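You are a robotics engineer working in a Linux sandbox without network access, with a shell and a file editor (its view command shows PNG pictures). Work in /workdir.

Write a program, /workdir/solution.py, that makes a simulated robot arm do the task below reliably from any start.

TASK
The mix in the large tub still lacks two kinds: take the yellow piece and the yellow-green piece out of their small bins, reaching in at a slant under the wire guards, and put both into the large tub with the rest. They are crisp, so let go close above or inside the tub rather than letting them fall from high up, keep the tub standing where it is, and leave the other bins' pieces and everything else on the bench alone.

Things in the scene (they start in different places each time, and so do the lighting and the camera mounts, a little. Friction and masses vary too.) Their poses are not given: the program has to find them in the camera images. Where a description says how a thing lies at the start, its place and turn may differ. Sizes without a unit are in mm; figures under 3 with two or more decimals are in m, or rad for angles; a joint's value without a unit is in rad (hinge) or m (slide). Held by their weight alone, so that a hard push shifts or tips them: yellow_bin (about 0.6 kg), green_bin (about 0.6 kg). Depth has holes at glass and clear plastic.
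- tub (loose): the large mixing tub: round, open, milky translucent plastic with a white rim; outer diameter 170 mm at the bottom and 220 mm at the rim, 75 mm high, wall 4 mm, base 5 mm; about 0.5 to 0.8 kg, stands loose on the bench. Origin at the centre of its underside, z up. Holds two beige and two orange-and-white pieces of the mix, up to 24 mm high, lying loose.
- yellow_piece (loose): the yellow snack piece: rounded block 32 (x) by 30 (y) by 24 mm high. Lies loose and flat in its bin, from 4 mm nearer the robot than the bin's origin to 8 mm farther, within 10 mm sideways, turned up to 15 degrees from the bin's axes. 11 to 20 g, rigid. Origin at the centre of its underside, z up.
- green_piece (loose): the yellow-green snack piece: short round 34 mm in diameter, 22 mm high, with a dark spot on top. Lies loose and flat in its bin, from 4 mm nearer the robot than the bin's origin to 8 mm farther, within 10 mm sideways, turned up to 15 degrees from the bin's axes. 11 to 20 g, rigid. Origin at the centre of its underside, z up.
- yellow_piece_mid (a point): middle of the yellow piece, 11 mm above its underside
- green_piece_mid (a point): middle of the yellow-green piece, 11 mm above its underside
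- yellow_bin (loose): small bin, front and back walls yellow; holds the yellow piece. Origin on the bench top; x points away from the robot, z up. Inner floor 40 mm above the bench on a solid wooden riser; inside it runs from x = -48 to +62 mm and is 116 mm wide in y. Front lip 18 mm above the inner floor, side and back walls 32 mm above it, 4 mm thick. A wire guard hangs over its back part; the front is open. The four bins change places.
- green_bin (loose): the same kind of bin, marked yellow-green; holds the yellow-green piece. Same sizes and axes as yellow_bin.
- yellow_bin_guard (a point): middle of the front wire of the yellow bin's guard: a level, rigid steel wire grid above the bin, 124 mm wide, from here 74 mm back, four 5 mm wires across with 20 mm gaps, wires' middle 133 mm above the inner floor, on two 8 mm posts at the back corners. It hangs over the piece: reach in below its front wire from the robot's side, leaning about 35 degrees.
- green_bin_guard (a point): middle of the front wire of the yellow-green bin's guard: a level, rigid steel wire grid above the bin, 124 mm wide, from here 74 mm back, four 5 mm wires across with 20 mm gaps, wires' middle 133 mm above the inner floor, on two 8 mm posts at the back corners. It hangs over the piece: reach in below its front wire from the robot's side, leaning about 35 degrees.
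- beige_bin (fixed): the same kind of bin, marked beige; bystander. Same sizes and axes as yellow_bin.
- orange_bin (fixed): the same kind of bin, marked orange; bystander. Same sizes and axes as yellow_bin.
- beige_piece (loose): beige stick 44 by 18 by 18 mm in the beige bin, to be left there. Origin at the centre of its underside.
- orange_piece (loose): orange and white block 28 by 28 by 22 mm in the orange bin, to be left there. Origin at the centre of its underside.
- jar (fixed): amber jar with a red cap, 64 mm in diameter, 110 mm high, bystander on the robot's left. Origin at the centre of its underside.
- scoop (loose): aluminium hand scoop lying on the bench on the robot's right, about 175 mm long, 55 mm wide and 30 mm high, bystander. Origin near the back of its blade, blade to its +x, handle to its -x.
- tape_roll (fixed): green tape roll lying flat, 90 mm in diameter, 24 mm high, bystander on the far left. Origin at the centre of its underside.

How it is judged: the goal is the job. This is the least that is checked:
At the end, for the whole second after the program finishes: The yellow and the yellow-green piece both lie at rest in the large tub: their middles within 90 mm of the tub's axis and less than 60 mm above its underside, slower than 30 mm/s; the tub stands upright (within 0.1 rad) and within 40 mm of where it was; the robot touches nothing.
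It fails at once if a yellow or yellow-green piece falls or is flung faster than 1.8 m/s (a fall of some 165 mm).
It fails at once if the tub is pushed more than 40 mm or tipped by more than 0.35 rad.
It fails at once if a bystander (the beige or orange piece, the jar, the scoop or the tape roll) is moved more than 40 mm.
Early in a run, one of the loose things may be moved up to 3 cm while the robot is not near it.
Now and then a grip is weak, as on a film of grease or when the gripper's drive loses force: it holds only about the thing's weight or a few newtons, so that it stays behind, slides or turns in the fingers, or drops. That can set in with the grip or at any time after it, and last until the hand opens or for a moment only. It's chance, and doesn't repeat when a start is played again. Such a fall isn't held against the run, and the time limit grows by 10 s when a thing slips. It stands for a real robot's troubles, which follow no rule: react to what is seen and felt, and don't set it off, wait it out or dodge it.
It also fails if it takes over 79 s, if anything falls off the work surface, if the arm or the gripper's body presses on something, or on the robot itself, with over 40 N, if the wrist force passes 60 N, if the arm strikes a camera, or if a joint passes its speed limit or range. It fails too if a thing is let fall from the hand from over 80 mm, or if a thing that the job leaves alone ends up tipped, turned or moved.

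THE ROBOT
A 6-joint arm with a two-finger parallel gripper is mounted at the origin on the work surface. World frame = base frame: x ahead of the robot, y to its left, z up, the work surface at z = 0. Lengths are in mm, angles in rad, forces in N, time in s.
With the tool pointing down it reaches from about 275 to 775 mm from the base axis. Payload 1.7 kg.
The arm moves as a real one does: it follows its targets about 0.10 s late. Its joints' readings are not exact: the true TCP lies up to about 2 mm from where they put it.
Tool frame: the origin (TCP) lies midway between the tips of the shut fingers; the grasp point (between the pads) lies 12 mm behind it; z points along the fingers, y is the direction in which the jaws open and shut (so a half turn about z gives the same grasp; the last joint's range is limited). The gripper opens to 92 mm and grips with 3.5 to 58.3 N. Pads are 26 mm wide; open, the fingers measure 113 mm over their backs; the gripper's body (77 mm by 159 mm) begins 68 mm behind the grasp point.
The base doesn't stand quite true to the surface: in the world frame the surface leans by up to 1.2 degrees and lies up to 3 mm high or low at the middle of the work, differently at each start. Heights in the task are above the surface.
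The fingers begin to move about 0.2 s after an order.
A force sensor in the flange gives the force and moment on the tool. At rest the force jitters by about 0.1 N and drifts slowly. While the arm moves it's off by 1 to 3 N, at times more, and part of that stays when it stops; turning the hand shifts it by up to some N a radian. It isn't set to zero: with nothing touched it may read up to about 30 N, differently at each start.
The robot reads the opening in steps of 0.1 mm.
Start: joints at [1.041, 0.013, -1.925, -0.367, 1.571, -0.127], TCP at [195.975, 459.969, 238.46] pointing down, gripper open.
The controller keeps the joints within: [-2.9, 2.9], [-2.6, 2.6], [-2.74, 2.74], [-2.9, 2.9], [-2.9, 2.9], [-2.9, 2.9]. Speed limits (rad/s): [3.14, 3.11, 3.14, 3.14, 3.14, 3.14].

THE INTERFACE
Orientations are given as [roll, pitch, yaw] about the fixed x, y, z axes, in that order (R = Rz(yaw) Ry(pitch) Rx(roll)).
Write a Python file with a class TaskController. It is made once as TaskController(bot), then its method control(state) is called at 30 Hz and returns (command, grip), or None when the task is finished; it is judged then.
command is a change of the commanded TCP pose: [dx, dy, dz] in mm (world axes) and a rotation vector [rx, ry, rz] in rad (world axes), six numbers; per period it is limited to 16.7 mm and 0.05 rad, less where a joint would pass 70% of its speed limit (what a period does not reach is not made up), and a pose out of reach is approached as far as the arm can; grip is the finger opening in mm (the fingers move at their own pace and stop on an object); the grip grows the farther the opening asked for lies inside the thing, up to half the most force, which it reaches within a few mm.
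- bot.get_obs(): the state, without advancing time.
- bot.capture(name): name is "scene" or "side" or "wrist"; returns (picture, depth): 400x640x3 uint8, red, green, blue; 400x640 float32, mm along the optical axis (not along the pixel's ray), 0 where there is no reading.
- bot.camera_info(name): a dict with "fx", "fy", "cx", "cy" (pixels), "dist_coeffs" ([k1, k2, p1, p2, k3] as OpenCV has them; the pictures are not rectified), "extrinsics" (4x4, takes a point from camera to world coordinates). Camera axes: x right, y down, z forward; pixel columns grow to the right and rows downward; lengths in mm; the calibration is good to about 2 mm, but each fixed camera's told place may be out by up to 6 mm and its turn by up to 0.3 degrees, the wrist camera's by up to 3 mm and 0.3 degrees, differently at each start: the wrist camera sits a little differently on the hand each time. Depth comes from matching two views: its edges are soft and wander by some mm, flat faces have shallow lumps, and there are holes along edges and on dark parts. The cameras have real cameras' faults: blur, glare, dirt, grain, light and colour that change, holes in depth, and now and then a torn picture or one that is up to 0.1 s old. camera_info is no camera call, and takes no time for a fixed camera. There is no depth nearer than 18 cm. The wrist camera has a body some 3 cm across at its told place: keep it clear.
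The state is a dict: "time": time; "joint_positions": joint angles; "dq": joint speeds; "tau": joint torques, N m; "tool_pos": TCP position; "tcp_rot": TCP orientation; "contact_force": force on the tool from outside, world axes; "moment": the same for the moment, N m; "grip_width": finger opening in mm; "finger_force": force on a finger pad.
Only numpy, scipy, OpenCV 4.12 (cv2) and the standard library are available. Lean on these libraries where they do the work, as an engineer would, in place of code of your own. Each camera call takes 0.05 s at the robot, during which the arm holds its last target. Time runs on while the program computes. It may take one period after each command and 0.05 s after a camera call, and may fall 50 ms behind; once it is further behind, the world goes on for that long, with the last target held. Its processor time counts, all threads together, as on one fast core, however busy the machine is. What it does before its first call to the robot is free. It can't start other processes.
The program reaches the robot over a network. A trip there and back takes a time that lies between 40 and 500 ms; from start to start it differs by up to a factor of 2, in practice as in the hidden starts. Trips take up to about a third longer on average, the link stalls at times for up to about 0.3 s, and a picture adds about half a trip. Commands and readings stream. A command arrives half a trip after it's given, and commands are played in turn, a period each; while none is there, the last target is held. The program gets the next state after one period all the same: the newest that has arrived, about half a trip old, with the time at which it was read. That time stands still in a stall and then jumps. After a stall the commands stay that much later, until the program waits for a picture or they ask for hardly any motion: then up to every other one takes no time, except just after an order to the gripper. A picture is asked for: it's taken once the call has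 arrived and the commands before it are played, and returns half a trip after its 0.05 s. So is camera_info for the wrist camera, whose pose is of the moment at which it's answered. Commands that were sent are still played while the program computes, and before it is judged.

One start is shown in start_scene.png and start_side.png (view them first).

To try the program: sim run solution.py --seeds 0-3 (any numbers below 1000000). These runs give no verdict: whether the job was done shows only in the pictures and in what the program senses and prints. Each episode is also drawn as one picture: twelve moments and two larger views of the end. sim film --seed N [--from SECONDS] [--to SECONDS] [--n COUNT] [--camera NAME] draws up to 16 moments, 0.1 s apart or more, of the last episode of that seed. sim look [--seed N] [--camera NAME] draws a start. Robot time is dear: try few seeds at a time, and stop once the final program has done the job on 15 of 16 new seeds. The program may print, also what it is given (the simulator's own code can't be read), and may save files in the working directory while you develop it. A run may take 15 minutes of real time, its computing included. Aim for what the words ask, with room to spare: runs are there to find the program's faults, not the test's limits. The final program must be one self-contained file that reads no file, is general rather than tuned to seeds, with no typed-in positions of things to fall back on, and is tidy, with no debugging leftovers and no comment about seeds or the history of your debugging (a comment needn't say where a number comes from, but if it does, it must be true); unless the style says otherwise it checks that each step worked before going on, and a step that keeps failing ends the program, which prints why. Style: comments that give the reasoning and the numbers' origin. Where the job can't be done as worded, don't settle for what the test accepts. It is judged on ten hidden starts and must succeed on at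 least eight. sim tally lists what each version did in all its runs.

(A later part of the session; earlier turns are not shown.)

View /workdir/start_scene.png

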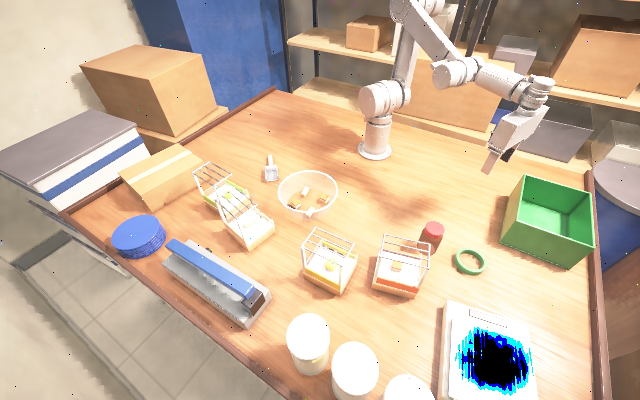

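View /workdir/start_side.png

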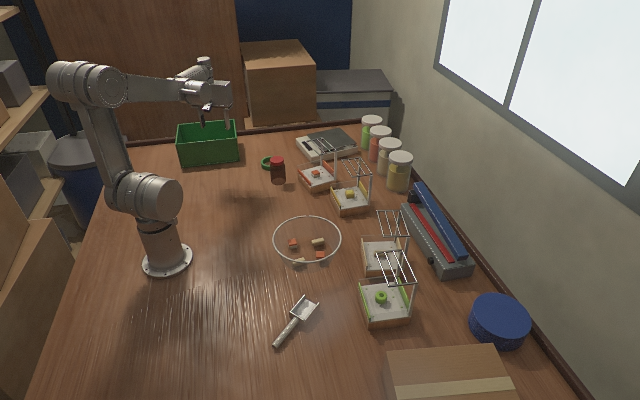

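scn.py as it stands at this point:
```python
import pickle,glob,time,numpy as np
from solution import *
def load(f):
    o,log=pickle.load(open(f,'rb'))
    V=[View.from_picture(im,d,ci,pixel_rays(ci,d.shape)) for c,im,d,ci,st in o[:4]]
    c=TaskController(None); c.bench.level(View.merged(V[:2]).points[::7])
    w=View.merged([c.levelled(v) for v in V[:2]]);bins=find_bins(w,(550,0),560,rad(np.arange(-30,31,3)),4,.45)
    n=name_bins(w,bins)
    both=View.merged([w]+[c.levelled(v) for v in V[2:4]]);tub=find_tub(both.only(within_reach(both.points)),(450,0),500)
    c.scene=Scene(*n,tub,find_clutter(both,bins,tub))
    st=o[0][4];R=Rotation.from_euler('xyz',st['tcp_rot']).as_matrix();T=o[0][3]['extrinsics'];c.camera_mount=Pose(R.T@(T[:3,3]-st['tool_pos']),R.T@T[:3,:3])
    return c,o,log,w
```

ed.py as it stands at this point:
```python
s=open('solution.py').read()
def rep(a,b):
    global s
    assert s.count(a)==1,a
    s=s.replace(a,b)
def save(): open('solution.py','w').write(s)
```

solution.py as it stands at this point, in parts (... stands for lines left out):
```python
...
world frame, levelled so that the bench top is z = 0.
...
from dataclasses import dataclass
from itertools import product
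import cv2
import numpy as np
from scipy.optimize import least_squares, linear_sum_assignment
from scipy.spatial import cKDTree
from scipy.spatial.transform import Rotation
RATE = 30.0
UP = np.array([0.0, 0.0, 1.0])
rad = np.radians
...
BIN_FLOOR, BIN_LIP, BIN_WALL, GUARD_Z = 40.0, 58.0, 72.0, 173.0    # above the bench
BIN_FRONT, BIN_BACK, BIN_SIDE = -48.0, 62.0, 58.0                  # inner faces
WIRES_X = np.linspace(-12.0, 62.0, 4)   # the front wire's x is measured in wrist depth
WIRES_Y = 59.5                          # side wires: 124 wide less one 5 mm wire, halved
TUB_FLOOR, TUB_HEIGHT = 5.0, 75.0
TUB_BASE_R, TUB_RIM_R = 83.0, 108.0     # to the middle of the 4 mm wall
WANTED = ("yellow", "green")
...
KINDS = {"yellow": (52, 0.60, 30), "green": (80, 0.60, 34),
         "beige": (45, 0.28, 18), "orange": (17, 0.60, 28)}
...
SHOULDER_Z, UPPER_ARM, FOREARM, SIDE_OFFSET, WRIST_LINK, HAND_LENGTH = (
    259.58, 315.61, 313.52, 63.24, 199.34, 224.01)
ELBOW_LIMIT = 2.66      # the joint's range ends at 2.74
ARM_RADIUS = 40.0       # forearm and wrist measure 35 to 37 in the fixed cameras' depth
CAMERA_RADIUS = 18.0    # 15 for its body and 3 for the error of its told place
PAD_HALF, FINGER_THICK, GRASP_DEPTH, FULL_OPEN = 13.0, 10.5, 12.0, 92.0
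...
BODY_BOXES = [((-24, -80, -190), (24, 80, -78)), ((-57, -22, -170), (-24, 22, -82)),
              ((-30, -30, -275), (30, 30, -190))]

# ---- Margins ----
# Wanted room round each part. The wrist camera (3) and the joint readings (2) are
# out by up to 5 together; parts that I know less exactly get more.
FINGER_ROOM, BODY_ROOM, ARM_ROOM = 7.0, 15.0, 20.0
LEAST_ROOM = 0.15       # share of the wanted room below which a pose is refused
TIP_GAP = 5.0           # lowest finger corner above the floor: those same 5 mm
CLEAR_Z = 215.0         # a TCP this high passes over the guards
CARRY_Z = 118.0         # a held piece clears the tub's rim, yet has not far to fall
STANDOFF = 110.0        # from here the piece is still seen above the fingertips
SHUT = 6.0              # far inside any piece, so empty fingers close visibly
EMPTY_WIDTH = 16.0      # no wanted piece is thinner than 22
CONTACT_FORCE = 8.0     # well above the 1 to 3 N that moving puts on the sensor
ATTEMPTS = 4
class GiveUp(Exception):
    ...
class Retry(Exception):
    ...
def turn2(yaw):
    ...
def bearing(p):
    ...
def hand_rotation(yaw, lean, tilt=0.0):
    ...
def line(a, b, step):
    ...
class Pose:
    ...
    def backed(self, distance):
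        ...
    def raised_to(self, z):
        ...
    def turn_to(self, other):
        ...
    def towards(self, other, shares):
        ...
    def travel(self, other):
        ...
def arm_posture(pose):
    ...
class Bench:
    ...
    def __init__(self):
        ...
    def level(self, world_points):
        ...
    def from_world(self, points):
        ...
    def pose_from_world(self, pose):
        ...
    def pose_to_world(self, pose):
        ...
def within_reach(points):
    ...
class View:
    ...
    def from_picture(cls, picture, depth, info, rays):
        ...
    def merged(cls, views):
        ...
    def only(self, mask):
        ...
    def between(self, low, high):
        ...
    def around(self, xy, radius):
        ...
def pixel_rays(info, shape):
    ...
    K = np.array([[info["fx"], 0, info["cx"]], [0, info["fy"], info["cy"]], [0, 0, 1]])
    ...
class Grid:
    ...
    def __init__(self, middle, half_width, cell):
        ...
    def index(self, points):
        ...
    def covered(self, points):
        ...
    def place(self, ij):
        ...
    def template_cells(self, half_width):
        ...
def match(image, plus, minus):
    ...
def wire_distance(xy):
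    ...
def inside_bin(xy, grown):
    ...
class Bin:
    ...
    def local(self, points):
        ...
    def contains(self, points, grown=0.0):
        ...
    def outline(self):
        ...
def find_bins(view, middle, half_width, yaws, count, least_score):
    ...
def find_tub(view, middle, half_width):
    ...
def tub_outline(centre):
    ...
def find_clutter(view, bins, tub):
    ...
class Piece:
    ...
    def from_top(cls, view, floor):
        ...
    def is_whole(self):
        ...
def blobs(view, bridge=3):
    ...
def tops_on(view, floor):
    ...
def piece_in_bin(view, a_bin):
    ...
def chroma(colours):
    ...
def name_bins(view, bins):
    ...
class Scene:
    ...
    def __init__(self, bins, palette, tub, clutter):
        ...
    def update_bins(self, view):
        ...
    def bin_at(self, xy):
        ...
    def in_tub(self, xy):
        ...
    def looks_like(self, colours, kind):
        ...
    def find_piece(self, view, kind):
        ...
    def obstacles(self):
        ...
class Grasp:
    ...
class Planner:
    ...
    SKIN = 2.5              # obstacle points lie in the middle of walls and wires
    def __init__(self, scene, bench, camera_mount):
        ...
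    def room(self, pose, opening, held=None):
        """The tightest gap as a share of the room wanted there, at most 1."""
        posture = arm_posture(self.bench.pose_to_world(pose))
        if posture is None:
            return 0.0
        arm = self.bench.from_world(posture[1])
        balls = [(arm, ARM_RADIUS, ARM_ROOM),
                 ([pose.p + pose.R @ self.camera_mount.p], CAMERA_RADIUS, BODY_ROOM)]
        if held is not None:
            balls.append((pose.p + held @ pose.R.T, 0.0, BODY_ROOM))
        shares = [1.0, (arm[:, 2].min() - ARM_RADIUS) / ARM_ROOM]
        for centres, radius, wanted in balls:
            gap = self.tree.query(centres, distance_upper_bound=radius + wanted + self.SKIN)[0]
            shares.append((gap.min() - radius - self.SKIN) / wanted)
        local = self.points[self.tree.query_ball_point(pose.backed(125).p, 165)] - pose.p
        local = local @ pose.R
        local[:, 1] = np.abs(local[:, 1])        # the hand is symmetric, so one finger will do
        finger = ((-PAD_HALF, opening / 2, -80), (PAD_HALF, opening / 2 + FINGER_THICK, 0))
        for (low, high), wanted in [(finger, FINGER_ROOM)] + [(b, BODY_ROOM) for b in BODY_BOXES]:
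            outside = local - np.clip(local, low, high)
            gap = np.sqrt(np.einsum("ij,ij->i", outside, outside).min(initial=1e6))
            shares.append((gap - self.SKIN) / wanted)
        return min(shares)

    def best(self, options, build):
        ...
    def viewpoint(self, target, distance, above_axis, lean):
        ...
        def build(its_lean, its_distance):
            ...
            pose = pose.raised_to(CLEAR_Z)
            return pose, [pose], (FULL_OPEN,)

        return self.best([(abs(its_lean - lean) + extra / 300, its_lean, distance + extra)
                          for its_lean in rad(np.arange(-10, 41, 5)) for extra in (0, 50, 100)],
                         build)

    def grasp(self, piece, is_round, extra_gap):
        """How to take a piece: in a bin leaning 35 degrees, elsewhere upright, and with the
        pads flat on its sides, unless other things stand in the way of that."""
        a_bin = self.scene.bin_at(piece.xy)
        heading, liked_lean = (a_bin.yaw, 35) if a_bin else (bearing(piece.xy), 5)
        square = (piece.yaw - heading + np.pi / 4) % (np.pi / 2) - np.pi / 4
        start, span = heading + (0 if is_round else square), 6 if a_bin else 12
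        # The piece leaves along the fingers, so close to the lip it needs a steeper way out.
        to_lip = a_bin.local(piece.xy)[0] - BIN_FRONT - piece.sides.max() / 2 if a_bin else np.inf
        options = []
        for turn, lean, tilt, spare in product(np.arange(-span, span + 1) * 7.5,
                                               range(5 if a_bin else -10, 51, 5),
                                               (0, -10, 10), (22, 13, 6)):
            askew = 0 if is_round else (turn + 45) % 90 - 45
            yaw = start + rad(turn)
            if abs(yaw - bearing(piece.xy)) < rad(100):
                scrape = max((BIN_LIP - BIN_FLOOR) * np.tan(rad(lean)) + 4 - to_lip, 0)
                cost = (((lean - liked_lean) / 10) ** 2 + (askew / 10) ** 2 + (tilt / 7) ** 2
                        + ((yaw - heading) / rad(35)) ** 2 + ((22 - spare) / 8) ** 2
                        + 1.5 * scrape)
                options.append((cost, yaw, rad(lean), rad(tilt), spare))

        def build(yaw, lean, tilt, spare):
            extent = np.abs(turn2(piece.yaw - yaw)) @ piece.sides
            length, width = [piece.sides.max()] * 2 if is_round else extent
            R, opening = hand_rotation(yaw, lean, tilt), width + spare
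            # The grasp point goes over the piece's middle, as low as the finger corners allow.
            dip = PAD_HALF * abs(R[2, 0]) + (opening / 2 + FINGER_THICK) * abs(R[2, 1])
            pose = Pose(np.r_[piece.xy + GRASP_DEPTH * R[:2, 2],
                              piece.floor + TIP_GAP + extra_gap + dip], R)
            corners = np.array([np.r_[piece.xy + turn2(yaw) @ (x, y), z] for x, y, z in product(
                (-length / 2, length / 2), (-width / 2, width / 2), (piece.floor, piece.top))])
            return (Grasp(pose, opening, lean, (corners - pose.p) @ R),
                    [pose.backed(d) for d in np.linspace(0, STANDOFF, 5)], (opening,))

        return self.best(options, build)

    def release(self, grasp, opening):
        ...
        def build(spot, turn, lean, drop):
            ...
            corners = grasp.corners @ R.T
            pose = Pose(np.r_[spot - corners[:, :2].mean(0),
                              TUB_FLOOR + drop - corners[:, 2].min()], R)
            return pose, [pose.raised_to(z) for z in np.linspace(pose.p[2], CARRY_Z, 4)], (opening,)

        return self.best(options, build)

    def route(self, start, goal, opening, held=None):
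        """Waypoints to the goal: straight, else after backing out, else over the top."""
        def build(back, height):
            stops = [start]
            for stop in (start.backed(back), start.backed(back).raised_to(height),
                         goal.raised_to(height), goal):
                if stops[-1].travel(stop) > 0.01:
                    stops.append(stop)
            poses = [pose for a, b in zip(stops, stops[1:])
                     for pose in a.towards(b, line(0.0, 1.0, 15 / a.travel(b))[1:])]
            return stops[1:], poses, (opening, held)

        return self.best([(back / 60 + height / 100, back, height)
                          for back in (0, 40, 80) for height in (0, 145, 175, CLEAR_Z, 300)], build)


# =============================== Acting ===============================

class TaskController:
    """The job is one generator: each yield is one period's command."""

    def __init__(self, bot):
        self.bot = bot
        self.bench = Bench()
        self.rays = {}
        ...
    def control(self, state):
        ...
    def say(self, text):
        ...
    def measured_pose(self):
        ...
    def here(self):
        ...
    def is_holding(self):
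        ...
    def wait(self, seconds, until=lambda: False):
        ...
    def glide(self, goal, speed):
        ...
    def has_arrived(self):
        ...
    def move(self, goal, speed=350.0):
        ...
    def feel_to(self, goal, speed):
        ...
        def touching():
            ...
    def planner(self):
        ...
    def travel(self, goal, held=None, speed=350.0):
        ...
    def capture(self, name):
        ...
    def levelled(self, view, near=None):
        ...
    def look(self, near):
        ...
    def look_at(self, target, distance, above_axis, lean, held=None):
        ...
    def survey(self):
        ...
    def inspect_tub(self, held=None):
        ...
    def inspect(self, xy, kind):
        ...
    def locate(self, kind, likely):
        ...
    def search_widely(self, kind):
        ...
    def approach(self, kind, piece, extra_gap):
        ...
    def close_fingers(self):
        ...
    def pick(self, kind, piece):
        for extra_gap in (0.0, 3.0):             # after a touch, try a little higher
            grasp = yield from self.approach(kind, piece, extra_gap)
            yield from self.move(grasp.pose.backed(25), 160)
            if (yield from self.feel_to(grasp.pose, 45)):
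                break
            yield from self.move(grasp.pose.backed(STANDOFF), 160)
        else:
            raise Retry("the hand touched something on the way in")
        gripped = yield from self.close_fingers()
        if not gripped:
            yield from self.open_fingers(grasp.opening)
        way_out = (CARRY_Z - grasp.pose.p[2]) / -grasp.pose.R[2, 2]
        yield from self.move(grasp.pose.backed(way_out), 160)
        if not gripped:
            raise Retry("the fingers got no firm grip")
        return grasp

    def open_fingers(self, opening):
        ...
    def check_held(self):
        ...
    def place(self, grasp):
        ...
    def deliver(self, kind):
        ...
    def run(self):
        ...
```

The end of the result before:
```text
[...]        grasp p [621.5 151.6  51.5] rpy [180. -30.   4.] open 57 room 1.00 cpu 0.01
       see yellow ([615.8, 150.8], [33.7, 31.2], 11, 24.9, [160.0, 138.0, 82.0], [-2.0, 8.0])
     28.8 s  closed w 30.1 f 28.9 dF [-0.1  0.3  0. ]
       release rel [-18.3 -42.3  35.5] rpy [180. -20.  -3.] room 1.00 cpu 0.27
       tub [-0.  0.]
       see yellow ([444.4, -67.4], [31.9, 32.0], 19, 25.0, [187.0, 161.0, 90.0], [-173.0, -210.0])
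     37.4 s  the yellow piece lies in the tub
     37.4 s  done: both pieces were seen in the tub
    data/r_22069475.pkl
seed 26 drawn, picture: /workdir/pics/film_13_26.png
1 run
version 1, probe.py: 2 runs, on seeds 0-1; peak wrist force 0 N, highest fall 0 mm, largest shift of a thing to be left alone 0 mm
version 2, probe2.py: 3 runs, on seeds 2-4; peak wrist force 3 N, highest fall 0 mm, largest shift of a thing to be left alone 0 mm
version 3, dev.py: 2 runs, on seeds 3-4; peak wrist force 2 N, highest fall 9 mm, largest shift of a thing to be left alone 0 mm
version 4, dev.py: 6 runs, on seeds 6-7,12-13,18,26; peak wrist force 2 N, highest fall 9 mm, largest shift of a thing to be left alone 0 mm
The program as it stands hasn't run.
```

```bash
cd /workdir; cat > tubs.py <<'E'
import pickle,sys,cv2,numpy as np
T=[]
for f in sys.argv[1:]:
    o,log=pickle.load(open(f,'rb'));w=[x for x in o if x[0]=='wrist']
    T.append(np.vstack([cv2.resize(x[1][10:230,210:430,::-1],(300,300),interpolation=cv2.INTER_CUBIC) for x in (w[2],w[-1])]))
while len(T)%6:T.append(T[0]*0)
cv2.imwrite('a.png',np.vstack([np.hstack(T[i:i+6]) for i in range(0,len(T),6)]))
E
python3 tubs.py data/r_21846083.pkl data/r_21841891.pkl data/r_21921428.pkl data/r_21913068.pkl data/r_21998040.pkl data/r_22069475.pkl
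cat > lim.py <<'E'
from scn import *
import solution,inspect
src=inspect.getsource(Planner.room).replace('return min(shares)','return np.round(shares,2)').replace('def room','def parts')
import textwrap; exec(textwrap.dedent(src),solution.__dict__)
for f,k in (('data/r_21998040.pkl','green'),('data/r_21841891.pkl','yellow'),('data/r_21921428.pkl','green')):
    c,o,log,w=load(f);P=c.planner();p=piece_in_bin(w,c.scene.bins[k]);g=P.grasp(p,k=='green',0)
    print(Rotation.from_matrix(g.pose.R).as_euler('xyz',degrees=True),'1 bench arm cam finger slab stub neck')
    for d in (0,28,55,110): print(solution.parts(P,g.pose.backed(d),g.opening))
    res=[]
    for yaw,lean,tilt in product(range(-45,46,5),range(15,51,5),(-20,-15,-10,0,10,15,20)):
        R=hand_rotation(rad(yaw),rad(lean),rad(tilt));dip=13*abs(R[2,0])+38*abs(R[2,1]);q=Pose(np.r_[p.xy+12*R[:2,2],45+dip],R)
        res.append((round(min(P.room(q.backed(d),55) for d in (0,40)),2),yaw,lean,tilt))
    for t in (0,10,15,20): print(sorted([r for r in res if abs(r[3])==t])[::-1][:3])
E
python3 lim.py
```

View /workdir/a.png

```text
[-170.          -30.            3.80473741] 1 bench arm cam finger slab stub neck
[1.   5.73 0.65  inf 1.4  0.29 0.93 2.69]
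[1.   6.95  inf  inf 3.07 0.29 1.02 4.24]
[1.   8.13  inf  inf 2.91 0.29 1.33 5.77]
[ 1.   10.54   inf   inf  2.52  2.5   2.45  8.93]
[(np.float64(-0.04), 45, 40, 0), (np.float64(-0.05), 10, 25, 0), (np.float64(-0.13), 5, 25, 0)]
[(np.float64(0.47), 0, 25, 10), (np.float64(0.37), 0, 30, 10), (np.float64(0.27), 5, 30, 10)]
[(np.float64(0.58), -5, 25, 15), (np.float64(0.52), -5, 30, 15), (np.float64(0.46), 0, 30, 15)]
[(np.float64(0.6), -5, 30, 20), (np.float64(0.54), 0, 30, 20), (np.float64(0.52), -5, 25, 20)]
[170.        -35.         -5.7456665] 1 bench arm cam finger slab stub neck
[1.   4.31 0.66  inf 0.72 0.58 2.29 4.43]
[1.   5.46  inf  inf 0.72 0.58 3.97 6.18]
[1.   6.56  inf  inf 2.44 0.59 4.54 7.91]
[ 1.    8.82   inf   inf  3.87  3.56  6.18 11.12]
[(np.float64(0.32), -10, 35, 0), (np.float64(0.08), -15, 35, 0), (np.float64(0.05), -5, 35, 0)]
[(np.float64(0.61), -5, 35, -10), (np.float64(0.5), 5, 30, -10), (np.float64(0.47), 0, 30, -10)]
[(np.float64(0.56), 0, 35, -15), (np.float64(0.55), -5, 35, -15), (np.float64(0.46), 5, 30, -15)]
[(np.float64(0.77), 0, 35, -20), (np.float64(0.44), 5, 30, -20), (np.float64(0.44), -5, 35, -20)]
[-170.          -40.          -11.75734813] 1 bench arm cam finger slab stub neck
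[1.   3.25  inf  inf 1.98 0.89 2.74 4.87]
[1.   4.33  inf  inf 2.5  0.95 4.34 6.45]
[1.   5.38  inf  inf 3.67 0.96 5.42 7.72]
[ 1.    7.53   inf   inf  5.93  2.92  6.43 10.52]
[(np.float64(0.85), 0, 45, 0), (np.float64(0.82), 10, 50, 0), (np.float64(0.77), 5, 50, 0)]
[(np.float64(0.95), -5, 45, 10), (np.float64(0.94), -10, 45, 10), (np.float64(0.79), -10, 40, 10)]
[(np.float64(0.99), -15, 40, 15), (np.float64(0.77), -20, 40, 15), (np.float64(0.74), -5, 45, 15)]
[(np.float64(0.76), -25, 40, 20), (np.float64(0.74), -15, 40, 20), (np.float64(0.71), -20, 40, 20)]
```

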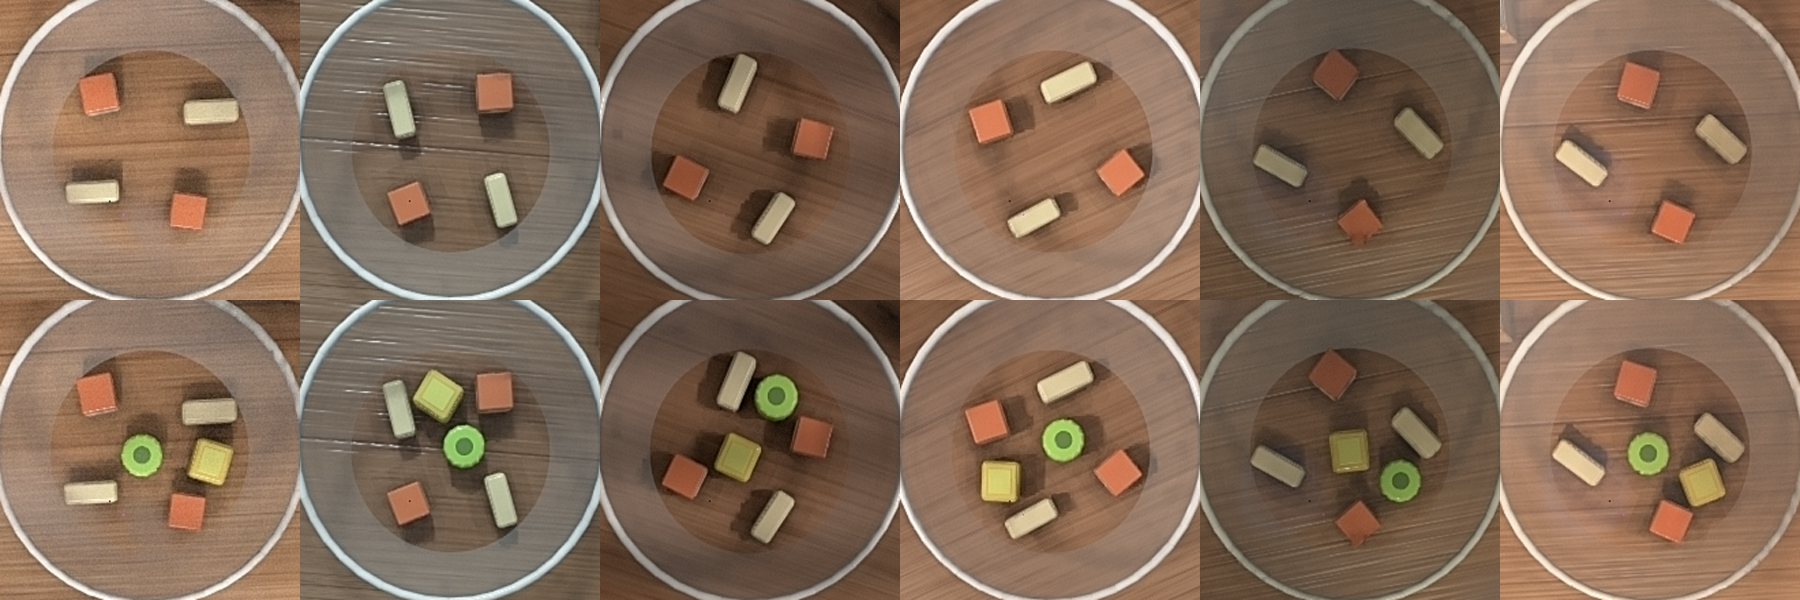

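```bash
cd /workdir; python3 - <<'E'
from ed import *
import ed
a=ed.s.index('    def grasp(self, piece'); b=ed.s.index('        def build(yaw, lean, tilt, spare):')
rep(ed.s[a:b],'''    def grasp(self, piece, is_round, extra_gap):
        """How to take a piece: in a bin leaning 35 degrees, elsewhere upright, and with the
        pads flat on its sides, unless other things stand in the way of that. A nearer
        bin's guard, in particular, is passed by tilting the hand sideways."""
        a_bin = self.scene.bin_at(piece.xy)
        heading, liked_lean = (a_bin.yaw, 35) if a_bin else (bearing(piece.xy), 5)
        square = (piece.yaw - heading + np.pi / 4) % (np.pi / 2) - np.pi / 4
        start, span = heading + (0 if is_round else square), 6 if a_bin else 12
        size, height = piece.sides.max(), piece.top - piece.floor
        to_lip = a_bin.local(piece.xy)[0] - BIN_FRONT - size / 2 if a_bin else np.inf
        options = []
        for turn, lean, tilt, spare in product(np.arange(-span, span + 1) * 7.5,
                                               range(5 if a_bin else -10, 51, 5),
                                               (0, -8, 8, -15, 15), (22, 13, 6)):
            yaw = start + rad(turn)
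            askew = 0 if is_round else (turn + 45) % 90 - 45
            # The piece leaves along the fingers, so close to the lip it needs a steeper way out.
            scrape = (BIN_LIP - BIN_FLOOR) * np.tan(rad(lean)) + 4 - to_lip
            # A tilt lifts one pad, which should still cover the top 12 mm of the piece.
            lifted = (size + spare / 2 + FINGER_THICK) * abs(np.sin(rad(tilt))) * np.cos(rad(lean))
            uncovered = 12 - (height - TIP_GAP - lifted)
            # Each divisor is the departure from the ideal that I count as one unit of cost.
            cost = (((lean - liked_lean) / 10) ** 2 + ((yaw - heading) / rad(35)) ** 2
                    + (askew / 10) ** 2 + (tilt / 8) ** 2 + ((22 - spare) / 8) ** 2
                    + (max(uncovered, 0) / 2.5) ** 2 + max(scrape, 0) / 0.7)
            if abs(yaw - bearing(piece.xy)) < rad(100):         # well inside the last joint's range
                options.append((cost, yaw, rad(lean), rad(tilt), spare))

''')
rep('[piece.sides.max()] * 2 if is_round','(size, size) if is_round')
rep('LEAST_ROOM = 0.15 ','LEAST_ROOM = 0.1  ')
rep('''            yield from self.move(grasp.pose.backed(25), 160)
            if (yield''','''            if self.planner().room(grasp.pose.backed(25), grasp.opening) > 0.5:
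                yield from self.move(grasp.pose.backed(25), 160)    # else feel all the way in
            if (yield''')
a=ed.s.index('    def route(self'); b=ed.s.index('# =============================== Acting')
rep(ed.s[a:b],'''    def route(self, start, goal, opening, held=None):
        """Waypoints to the goal: straight if there is room, else after backing out, with
        the hand's turn put off until the end, or over the top. Low ways are preferred."""
        def build(back, height, turn_late):
            over_goal = goal.raised_to(height)
            stops = [start]
            for stop in (start.backed(back), start.backed(back).raised_to(height),
                         Pose(over_goal.p, start.R) if turn_late else over_goal, over_goal, goal):
                if stops[-1].travel(stop) > 0.01:
                    stops.append(stop)
            poses = [pose for a, b in zip(stops, stops[1:])
                     for pose in a.towards(b, line(0.0, 1.0, 15 / a.travel(b))[1:])]
            return stops[1:], poses, (opening, held)

        return self.best([(back / 60 + height / 100 + turn_late / 2, back, height, turn_late)
                          for back, height, turn_late in product(
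                              (0, 40, 80), (0, 145, 175, CLEAR_Z, 300), (False, True))], build)


''')
save()
E
python3 lim.py | grep bench
cat > hook1.txt <<'E'
    dropped=0
    def glide(s,goal,speed):
        for c in super().glide(goal,speed):
            yield c
            if s.grip==SHUT and speed==280 and s.dropped<s.turn and s.is_holding():
                p=s.here().p
                if not any(b.contains(p,22) for b in s.scene.bins.values()) and np.linalg.norm(p[:2]-s.scene.tub)>100:
                    s.dropped=s.turn; s.say('INJECT drop at %s'%p.round(0))
                    yield from s.wait(.3); s.grip=45; yield from s.wait(.5); s.grip=SHUT; yield from s.wait(.7)
    turn=0
    def deliver(s,kind):
        s.turn+=1
        b=s.scene.bins[kind]; s.scene.bins[kind]=Bin(b.xy+[22,-20],b.yaw+.1)
        if s.turn==1: s.scene.tub=s.scene.tub+[-20,20]; s.scene.mix=s.scene.mix+[-20,20,0]
        return (yield from super().deliver(kind))
E
python3 mkdev.py hook1.txt; sim run dev.py --seeds 8-10
```

```text
[-165.          -25.           -3.69526259] 1 bench arm cam finger slab stub neck
[172.        -35.         -5.7456665] 1 bench arm cam finger slab stub neck
[-172.          -45.           -4.25734813] 1 bench arm cam finger slab stub neck
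seed 8: ran (62.86 s, 1.57 s of it while the program computed)
  peaks (forces smoothed over 0.04 s; joint_speed as a share of its limit): {'wrist_N': 1.77, 'joint_speed': 0.49}
  printed:
      4.0 s  bins {'beige': ([625.0, -180.0], -12), 'yellow': ([661.0, 121.0], 7), 'orange': ([571.0, 296.0], 7), 'green': ([536.0, -321.0], -8)} tub [409. -96.]
       tub [ 0. -1.]
       bins {'green': ([-22.0, 18.0], -6)}
       see green ([537.3, -328.8], [31.8, 32.7], 88, 22.5, [153.0, 173.0, 104.0], [1.0, -5.0])
       grasp p [ 544.1 -329.7   52.5] rpy [180. -35.  -8.] open 55 room 1.00 cpu 0.00
       see green ([537.5, -325.7], [33.8, 33.4], 86, 22.4, [137.0, 158.0, 90.0], [1.0, -2.0])
       grasp p [ 544.4 -326.6   52.5] rpy [180. -35.  -8.] open 56 room 1.00 cpu 0.00
       see green ([537.0, -327.4], [35.7, 33.1], 73, 22.5, [143.0, 166.0, 92.0], [1.0, -4.0])
     13.4 s  closed w 33.1 f 29.2 dF [-0.4  0.3 -0.6]
       release rel [ 6.6 -1.3 25.5] rpy [180. -10. -11.] room 1.00 cpu 0.04
     15.0 s  INJECT drop at [ 473. -260.  118.]
     17.8 s  green piece: it slipped from the fingers
       bins {}
       see green ([449.5, -251.5], [32.6, 32.2], 38, 22.4, [162.0, 185.0, 98.0], [-96.0, 60.0])
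       grasp p [ 452.1 -251.    12.4] rpy [-172.  -10.  -29.] open 55 room 1.00 cpu 0.11
       see green ([450.2, -251.2], [34.4, 33.5], 72, 22.6, [165.0, 190.0, 93.0], [-95.0, 60.0])
     23.3 s  closed w 33.1 f 28.9 dF [ 0.1  0.1 -0.1]
       release rel [ 8.4  1.3 24.4] rpy [180. -10. -11.] room 1.00 cpu 0.01
       tub [ 20. -20.]
       release rel [ 2.5  1.2 24.4] rpy [180. -10. -13.] room 1.00 cpu 0.00
       tub [0. 0.]
       see green ([408.9, -94.8], [33.5, 31.8], 76, 22.5, [162.0, 186.0, 97.0], [-157.0, 209.0])
     34.6 s  the green piece lies in the tub
       bins {'yellow': ([-24.0, 21.0], -5)}
       see yellow ([660.6, 126.2], [31.8, 32.5], 89, 25.0, [220.0, 187.0, 109.0], [2.0, 3.0])
       grasp p [666.6 126.8  51.5] rpy [180. -30.   6.] open 58 room 1.00 cpu 0.02
       see yellow ([659.9, 126.3], [31.7, 33.1], 88, 24.9, [208.0, 178.0, 109.0], [1.0, 4.0])
     40.7 s  closed w 31.0 f 28.1 dF [ 0.  -0.1  0.5]
       release rel [-12.4 -49.3  35.4] rpy [180. -20. -13.] room 0.95 cpu 0.27
     42.3 s  INJECT drop at [590.  78. 118.]
     45.5 s  yellow piece: it slipped from the fingers
       bins {}
       see yellow ([555.5, 81.3], [29.6, 32.8], 11, 24.9, [219.0, 188.0, 111.0], [-109.0, -27.0])
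       grasp p [556.5  81.5   6.1] rpy [180.  -5.  11.] open 55 room 1.00 cpu 0.01
       see yellow ([555.7, 81.0], [31.1, 33.6], 12, 24.8, [222.0, 188.0, 105.0], [-108.0, -27.0])
     51.2 s  closed w 31.8 f 29.1 dF [-0.6  0.2 -0. ]
       release rel [-17.2 -50.5  32. ] rpy [180. -20. -73.] room 1.00 cpu 0.98
       tub [ 0. -0.]
       see yellow ([394.2, -151.1], [33.3, 31.1], 19, 25.1, [213.0, 183.0, 107.0], [-300.0, -235.0])
     61.2 s  the yellow piece lies in the tub
     61.2 s  done: both pieces were seen in the tub
    data/r_22259034.pkl
seed 9: ran (59.78 s, 2.02 s of it while the program computed)
  peaks (forces smoothed over 0.04 s; joint_speed as a share of its limit): {'wrist_N': 1.93, 'joint_speed': 0.5}
  printed:
      3.9 s  bins {'green': ([584.0, 120.0], 1), 'yellow': ([673.0, -209.0], 9), 'beige': ([647.0, -32.0], 6), 'orange': ([539.0, 283.0], 9)} tub [458. -84.]
       tub [-0. -1.]
       bins {'green': ([-24.0, 20.0], -5)}
       see green ([579.6, 122.3], [30.4, 32.7], 36, 22.4, [156.0, 180.0, 93.0], [-2.0, 2.0])
       grasp p [585.6 122.5  51.5] rpy [180. -30.   1.] open 55 room 1.00 cpu 0.02
       see green ([580.4, 123.5], [33.3, 33.8], 41, 22.5, [151.0, 177.0, 88.0], [-1.0, 3.0])
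     12.0 s  closed w 33.1 f 29.2 dF [-0.1  0.3  0. ]
       release rel [ 5.9 -6.9 23.1] rpy [180. -20.  -8.] room 1.00 cpu 0.03
     13.7 s  INJECT drop at [511.  53. 118.]
     16.1 s  green piece: it slipped from the fingers
       bins {}
       see green ([488.4, 55.4], [31.4, 31.5], 70, 22.6, [158.0, 182.0, 113.0], [-95.0, -62.0])
       grasp p [489.1  53.6  11.3] rpy [172.   5.  51.] open 54 room 1.00 cpu 0.56
       see green ([486.5, 58.3], [33.9, 32.8], 6, 22.3, [157.0, 181.0, 102.0], [-97.0, -59.0])
       grasp p [487.2  56.4  11.5] rpy [172.   5.  52.] open 56 room 1.00 cpu 0.61
       see green ([486.0, 58.1], [34.4, 33.2], 7, 22.3, [150.0, 173.0, 97.0], [-97.0, -60.0])
     23.7 s  closed w 33.3 f 28.8 dF [-0.   0.1  0.1]
       release rel [ 4.7 -7.5 27.2] rpy [180. -10.  -8.] room 1.00 cpu 0.06
       tub [ 20. -20.]
       release rel [ 4.7 -7.5 24.8] rpy [180.   0. -11.] room 0.93 cpu 0.06
       tub [-0. -0.]
       see green ([461.4, -93.4], [29.6, 32.5], 34, 22.6, [156.0, 180.0, 95.0], [-126.0, -211.0])
     34.8 s  the green piece lies in the tub
       bins {'yellow': ([-23.0, 19.0], -6)}
       see yellow ([669.3, -205.7], [33.8, 31.7], 17, 24.9, [221.0, 194.0, 113.0], [-2.0, 5.0])
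       grasp p [ 675.9 -203.7   52.5] rpy [180. -35.  17.] open 54 room 1.00 cpu 0.00
       see yellow ([668.8, -204.6], [33.9, 31.9], 17, 24.9, [202.0, 177.0, 103.0], [-3.0, 6.0])
     40.8 s  closed w 29.8 f 29.1 dF [-0.2  0.5  0.4]
       release rel [52.3 -0.9 30.6] rpy [180. -20.  49.] room 0.95 cpu 0.36
     42.4 s  INJECT drop at [ 592. -175.  118.]
     44.7 s  yellow piece: it slipped from the fingers
       bins {}
       see yellow ([568.9, -187.9], [31.1, 31.3], 74, 25.0, [185.0, 162.0, 92.0], [-98.0, 39.0])
       grasp p [ 570.4 -186.6   11.3] rpy [-172.   -5.  -16.] open 53 room 0.60 cpu 0.26
       see yellow ([568.6, -187.4], [32.0, 33.9], 72, 24.7, [167.0, 149.0, 84.0], [-99.0, 40.0])
     51.0 s  closed w 30.4 f 28.6 dF [ 0.   0.3 -0.4]
       release rel [49.2  1.3 36.3] rpy [180.   0. -11.] room 0.96 cpu 0.40
       tub [ 0. -0.]
       see yellow ([504.1, -90.8], [32.5, 31.5], 10, 25.0, [202.0, 180.0, 102.0], [-146.0, 146.0])
     58.2 s  the yellow piece lies in the tub
     58.2 s  done: both pieces were seen in the tub
    data/r_22266649.pkl
seed 10: ran (71.35 s, 1.09 s of it while the program computed)
  peaks (forces smoothed over 0.04 s; joint_speed as a share of its limit): {'wrist_N': 2.31, 'joint_speed': 0.5}
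  printed:
      4.1 s  bins {'orange': ([593.0, -196.0], -8), 'beige': ([561.0, 155.0], 5), 'yellow': ([646.0, -39.0], -8), 'green': ([521.0, 334.0], 20)} tub [ 396. -177.]
       tub [ 0. -2.]
       bins {'green': ([-24.0, 19.0], -6)}
       see green ([516.0, 326.8], [32.2, 34.5], 48, 22.6, [189.0, 222.0, 111.0], [-4.0, -5.0])
       grasp p [522.9 327.4  52.5] rpy [180. -35.   5.] open 57 room 1.00 cpu 0.02
       see green ([516.9, 328.2], [33.5, 33.7], 82, 22.5, [145.0, 173.5, 82.0], [-3.0, -4.0])
     13.8 s  closed w 33.3 f 29.1 dF [ 0.5 -0.3 -1. ]
       release rel [ 6.4 -8.7 24.7] rpy [180. -20. -23.] room 1.00 cpu 0.02
       route [[454.0, 321.0, 151.0], [454.0, 321.0, 215.0], [383.0, -167.0, 215.0], [383.0, -167.0, 118.0]] 0.26
     16.0 s  INJECT drop at [452. 308. 215.]
     21.1 s  green piece: it slipped from the fingers
       route [[383.0, -167.0, 145.0], [430.0, 262.0, 224.0]] 0.04
       bins {}
       see green ([354.3, 339.6], [20.0, 34.0], 34, 22.4, [189.0, 221.0, 116.0], [-152.0, 63.0])
       bins {}
       see green ([347.5, 334.9], [32.5, 32.1], 79, 22.6, [186.0, 221.0, 104.0], [-160.0, 61.0])
       grasp p [349.  336.3   7.3] rpy [180. -10.  44.] open 54 room 1.00 cpu 0.02
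       see green ([346.9, 336.0], [34.9, 33.2], 13, 22.4, [183.0, 220.0, 100.0], [-160.0, 62.0])
     29.3 s  closed w 33.3 f 29.1 dF [-0.2 -0.5  0.7]
       release rel [ 1.9  5.2 17.3] rpy [180. -10. -23.] room 1.00 cpu 0.00
       route [[330.0, 318.0, 157.0], [379.0, -153.0, 118.0], [379.0, -153.0, 118.0]] 0.06
       tub [ 20. -20.]
       release rel [ 1.9  5.1 17.3] rpy [180. -10. -24.] room 1.00 cpu 0.00
       tub [-0.  0.]
       see green ([394.5, -167.9], [32.5, 31.7], 86, 22.5, [186.0, 222.0, 105.0], [-288.0, -428.0])
     44.5 s  the green piece lies in the tub
       bins {'yellow': ([-22.0, 19.0], -5)}
       see yellow ([643.1, -30.1], [31.8, 32.5], 90, 24.9, [234.0, 216.0, 121.0], [-4.0, 9.0])
       grasp p [649.1 -30.2  51.5] rpy [180. -30.  -0.] open 54 room 1.00 cpu 0.01
       see yellow ([642.7, -30.8], [33.6, 31.9], 3, 24.9, [223.0, 202.0, 107.0], [-5.0, 8.0])
     50.6 s  closed w 29.8 f 29.2 dF [-0.1  0.2 -0.3]
       release rel [  5.2 -50.4  29.1] rpy [180. -20. -24.] room 1.00 cpu 0.10
     52.2 s  INJECT drop at [571. -67. 118.]
     55.1 s  yellow piece: it slipped from the fingers
       bins {}
       see yellow ([543.0, -54.6], [31.4, 30.1], 23, 25.0, [210.0, 188.0, 103.0], [-100.0, -29.0])
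       grasp p [544.6 -55.7  11.2] rpy [172.  -5.  23.] open 52 room 1.00 cpu 0.03
       see yellow ([542.0, -54.4], [33.8, 31.3], 16, 24.9, [233.0, 207.0, 113.0], [-101.0, -29.0])
     61.0 s  closed w 30.7 f 28.5 dF [-0.3  0.  -0.3]
       release rel [  0.7 -49.9  26.8] rpy [180. -20. -24.] room 0.96 cpu 0.05
       tub [1. 0.]
       see yellow ([397.0, -222.4], [31.9, 32.2], 66, 25.2, [227.0, 201.0, 112.0], [-223.0, -215.0])
     69.7 s  the yellow piece lies in the tub
     69.7 s  done: both pieces were seen in the tub
    data/r_22284926.pkl
seed 8 drawn, picture: /workdir/pics/film_16_8.png
seed 9 drawn, picture: /workdir/pics/film_16_9.png
seed 10 drawn, picture: /workdir/pics/film_16_10.png
3 run
```

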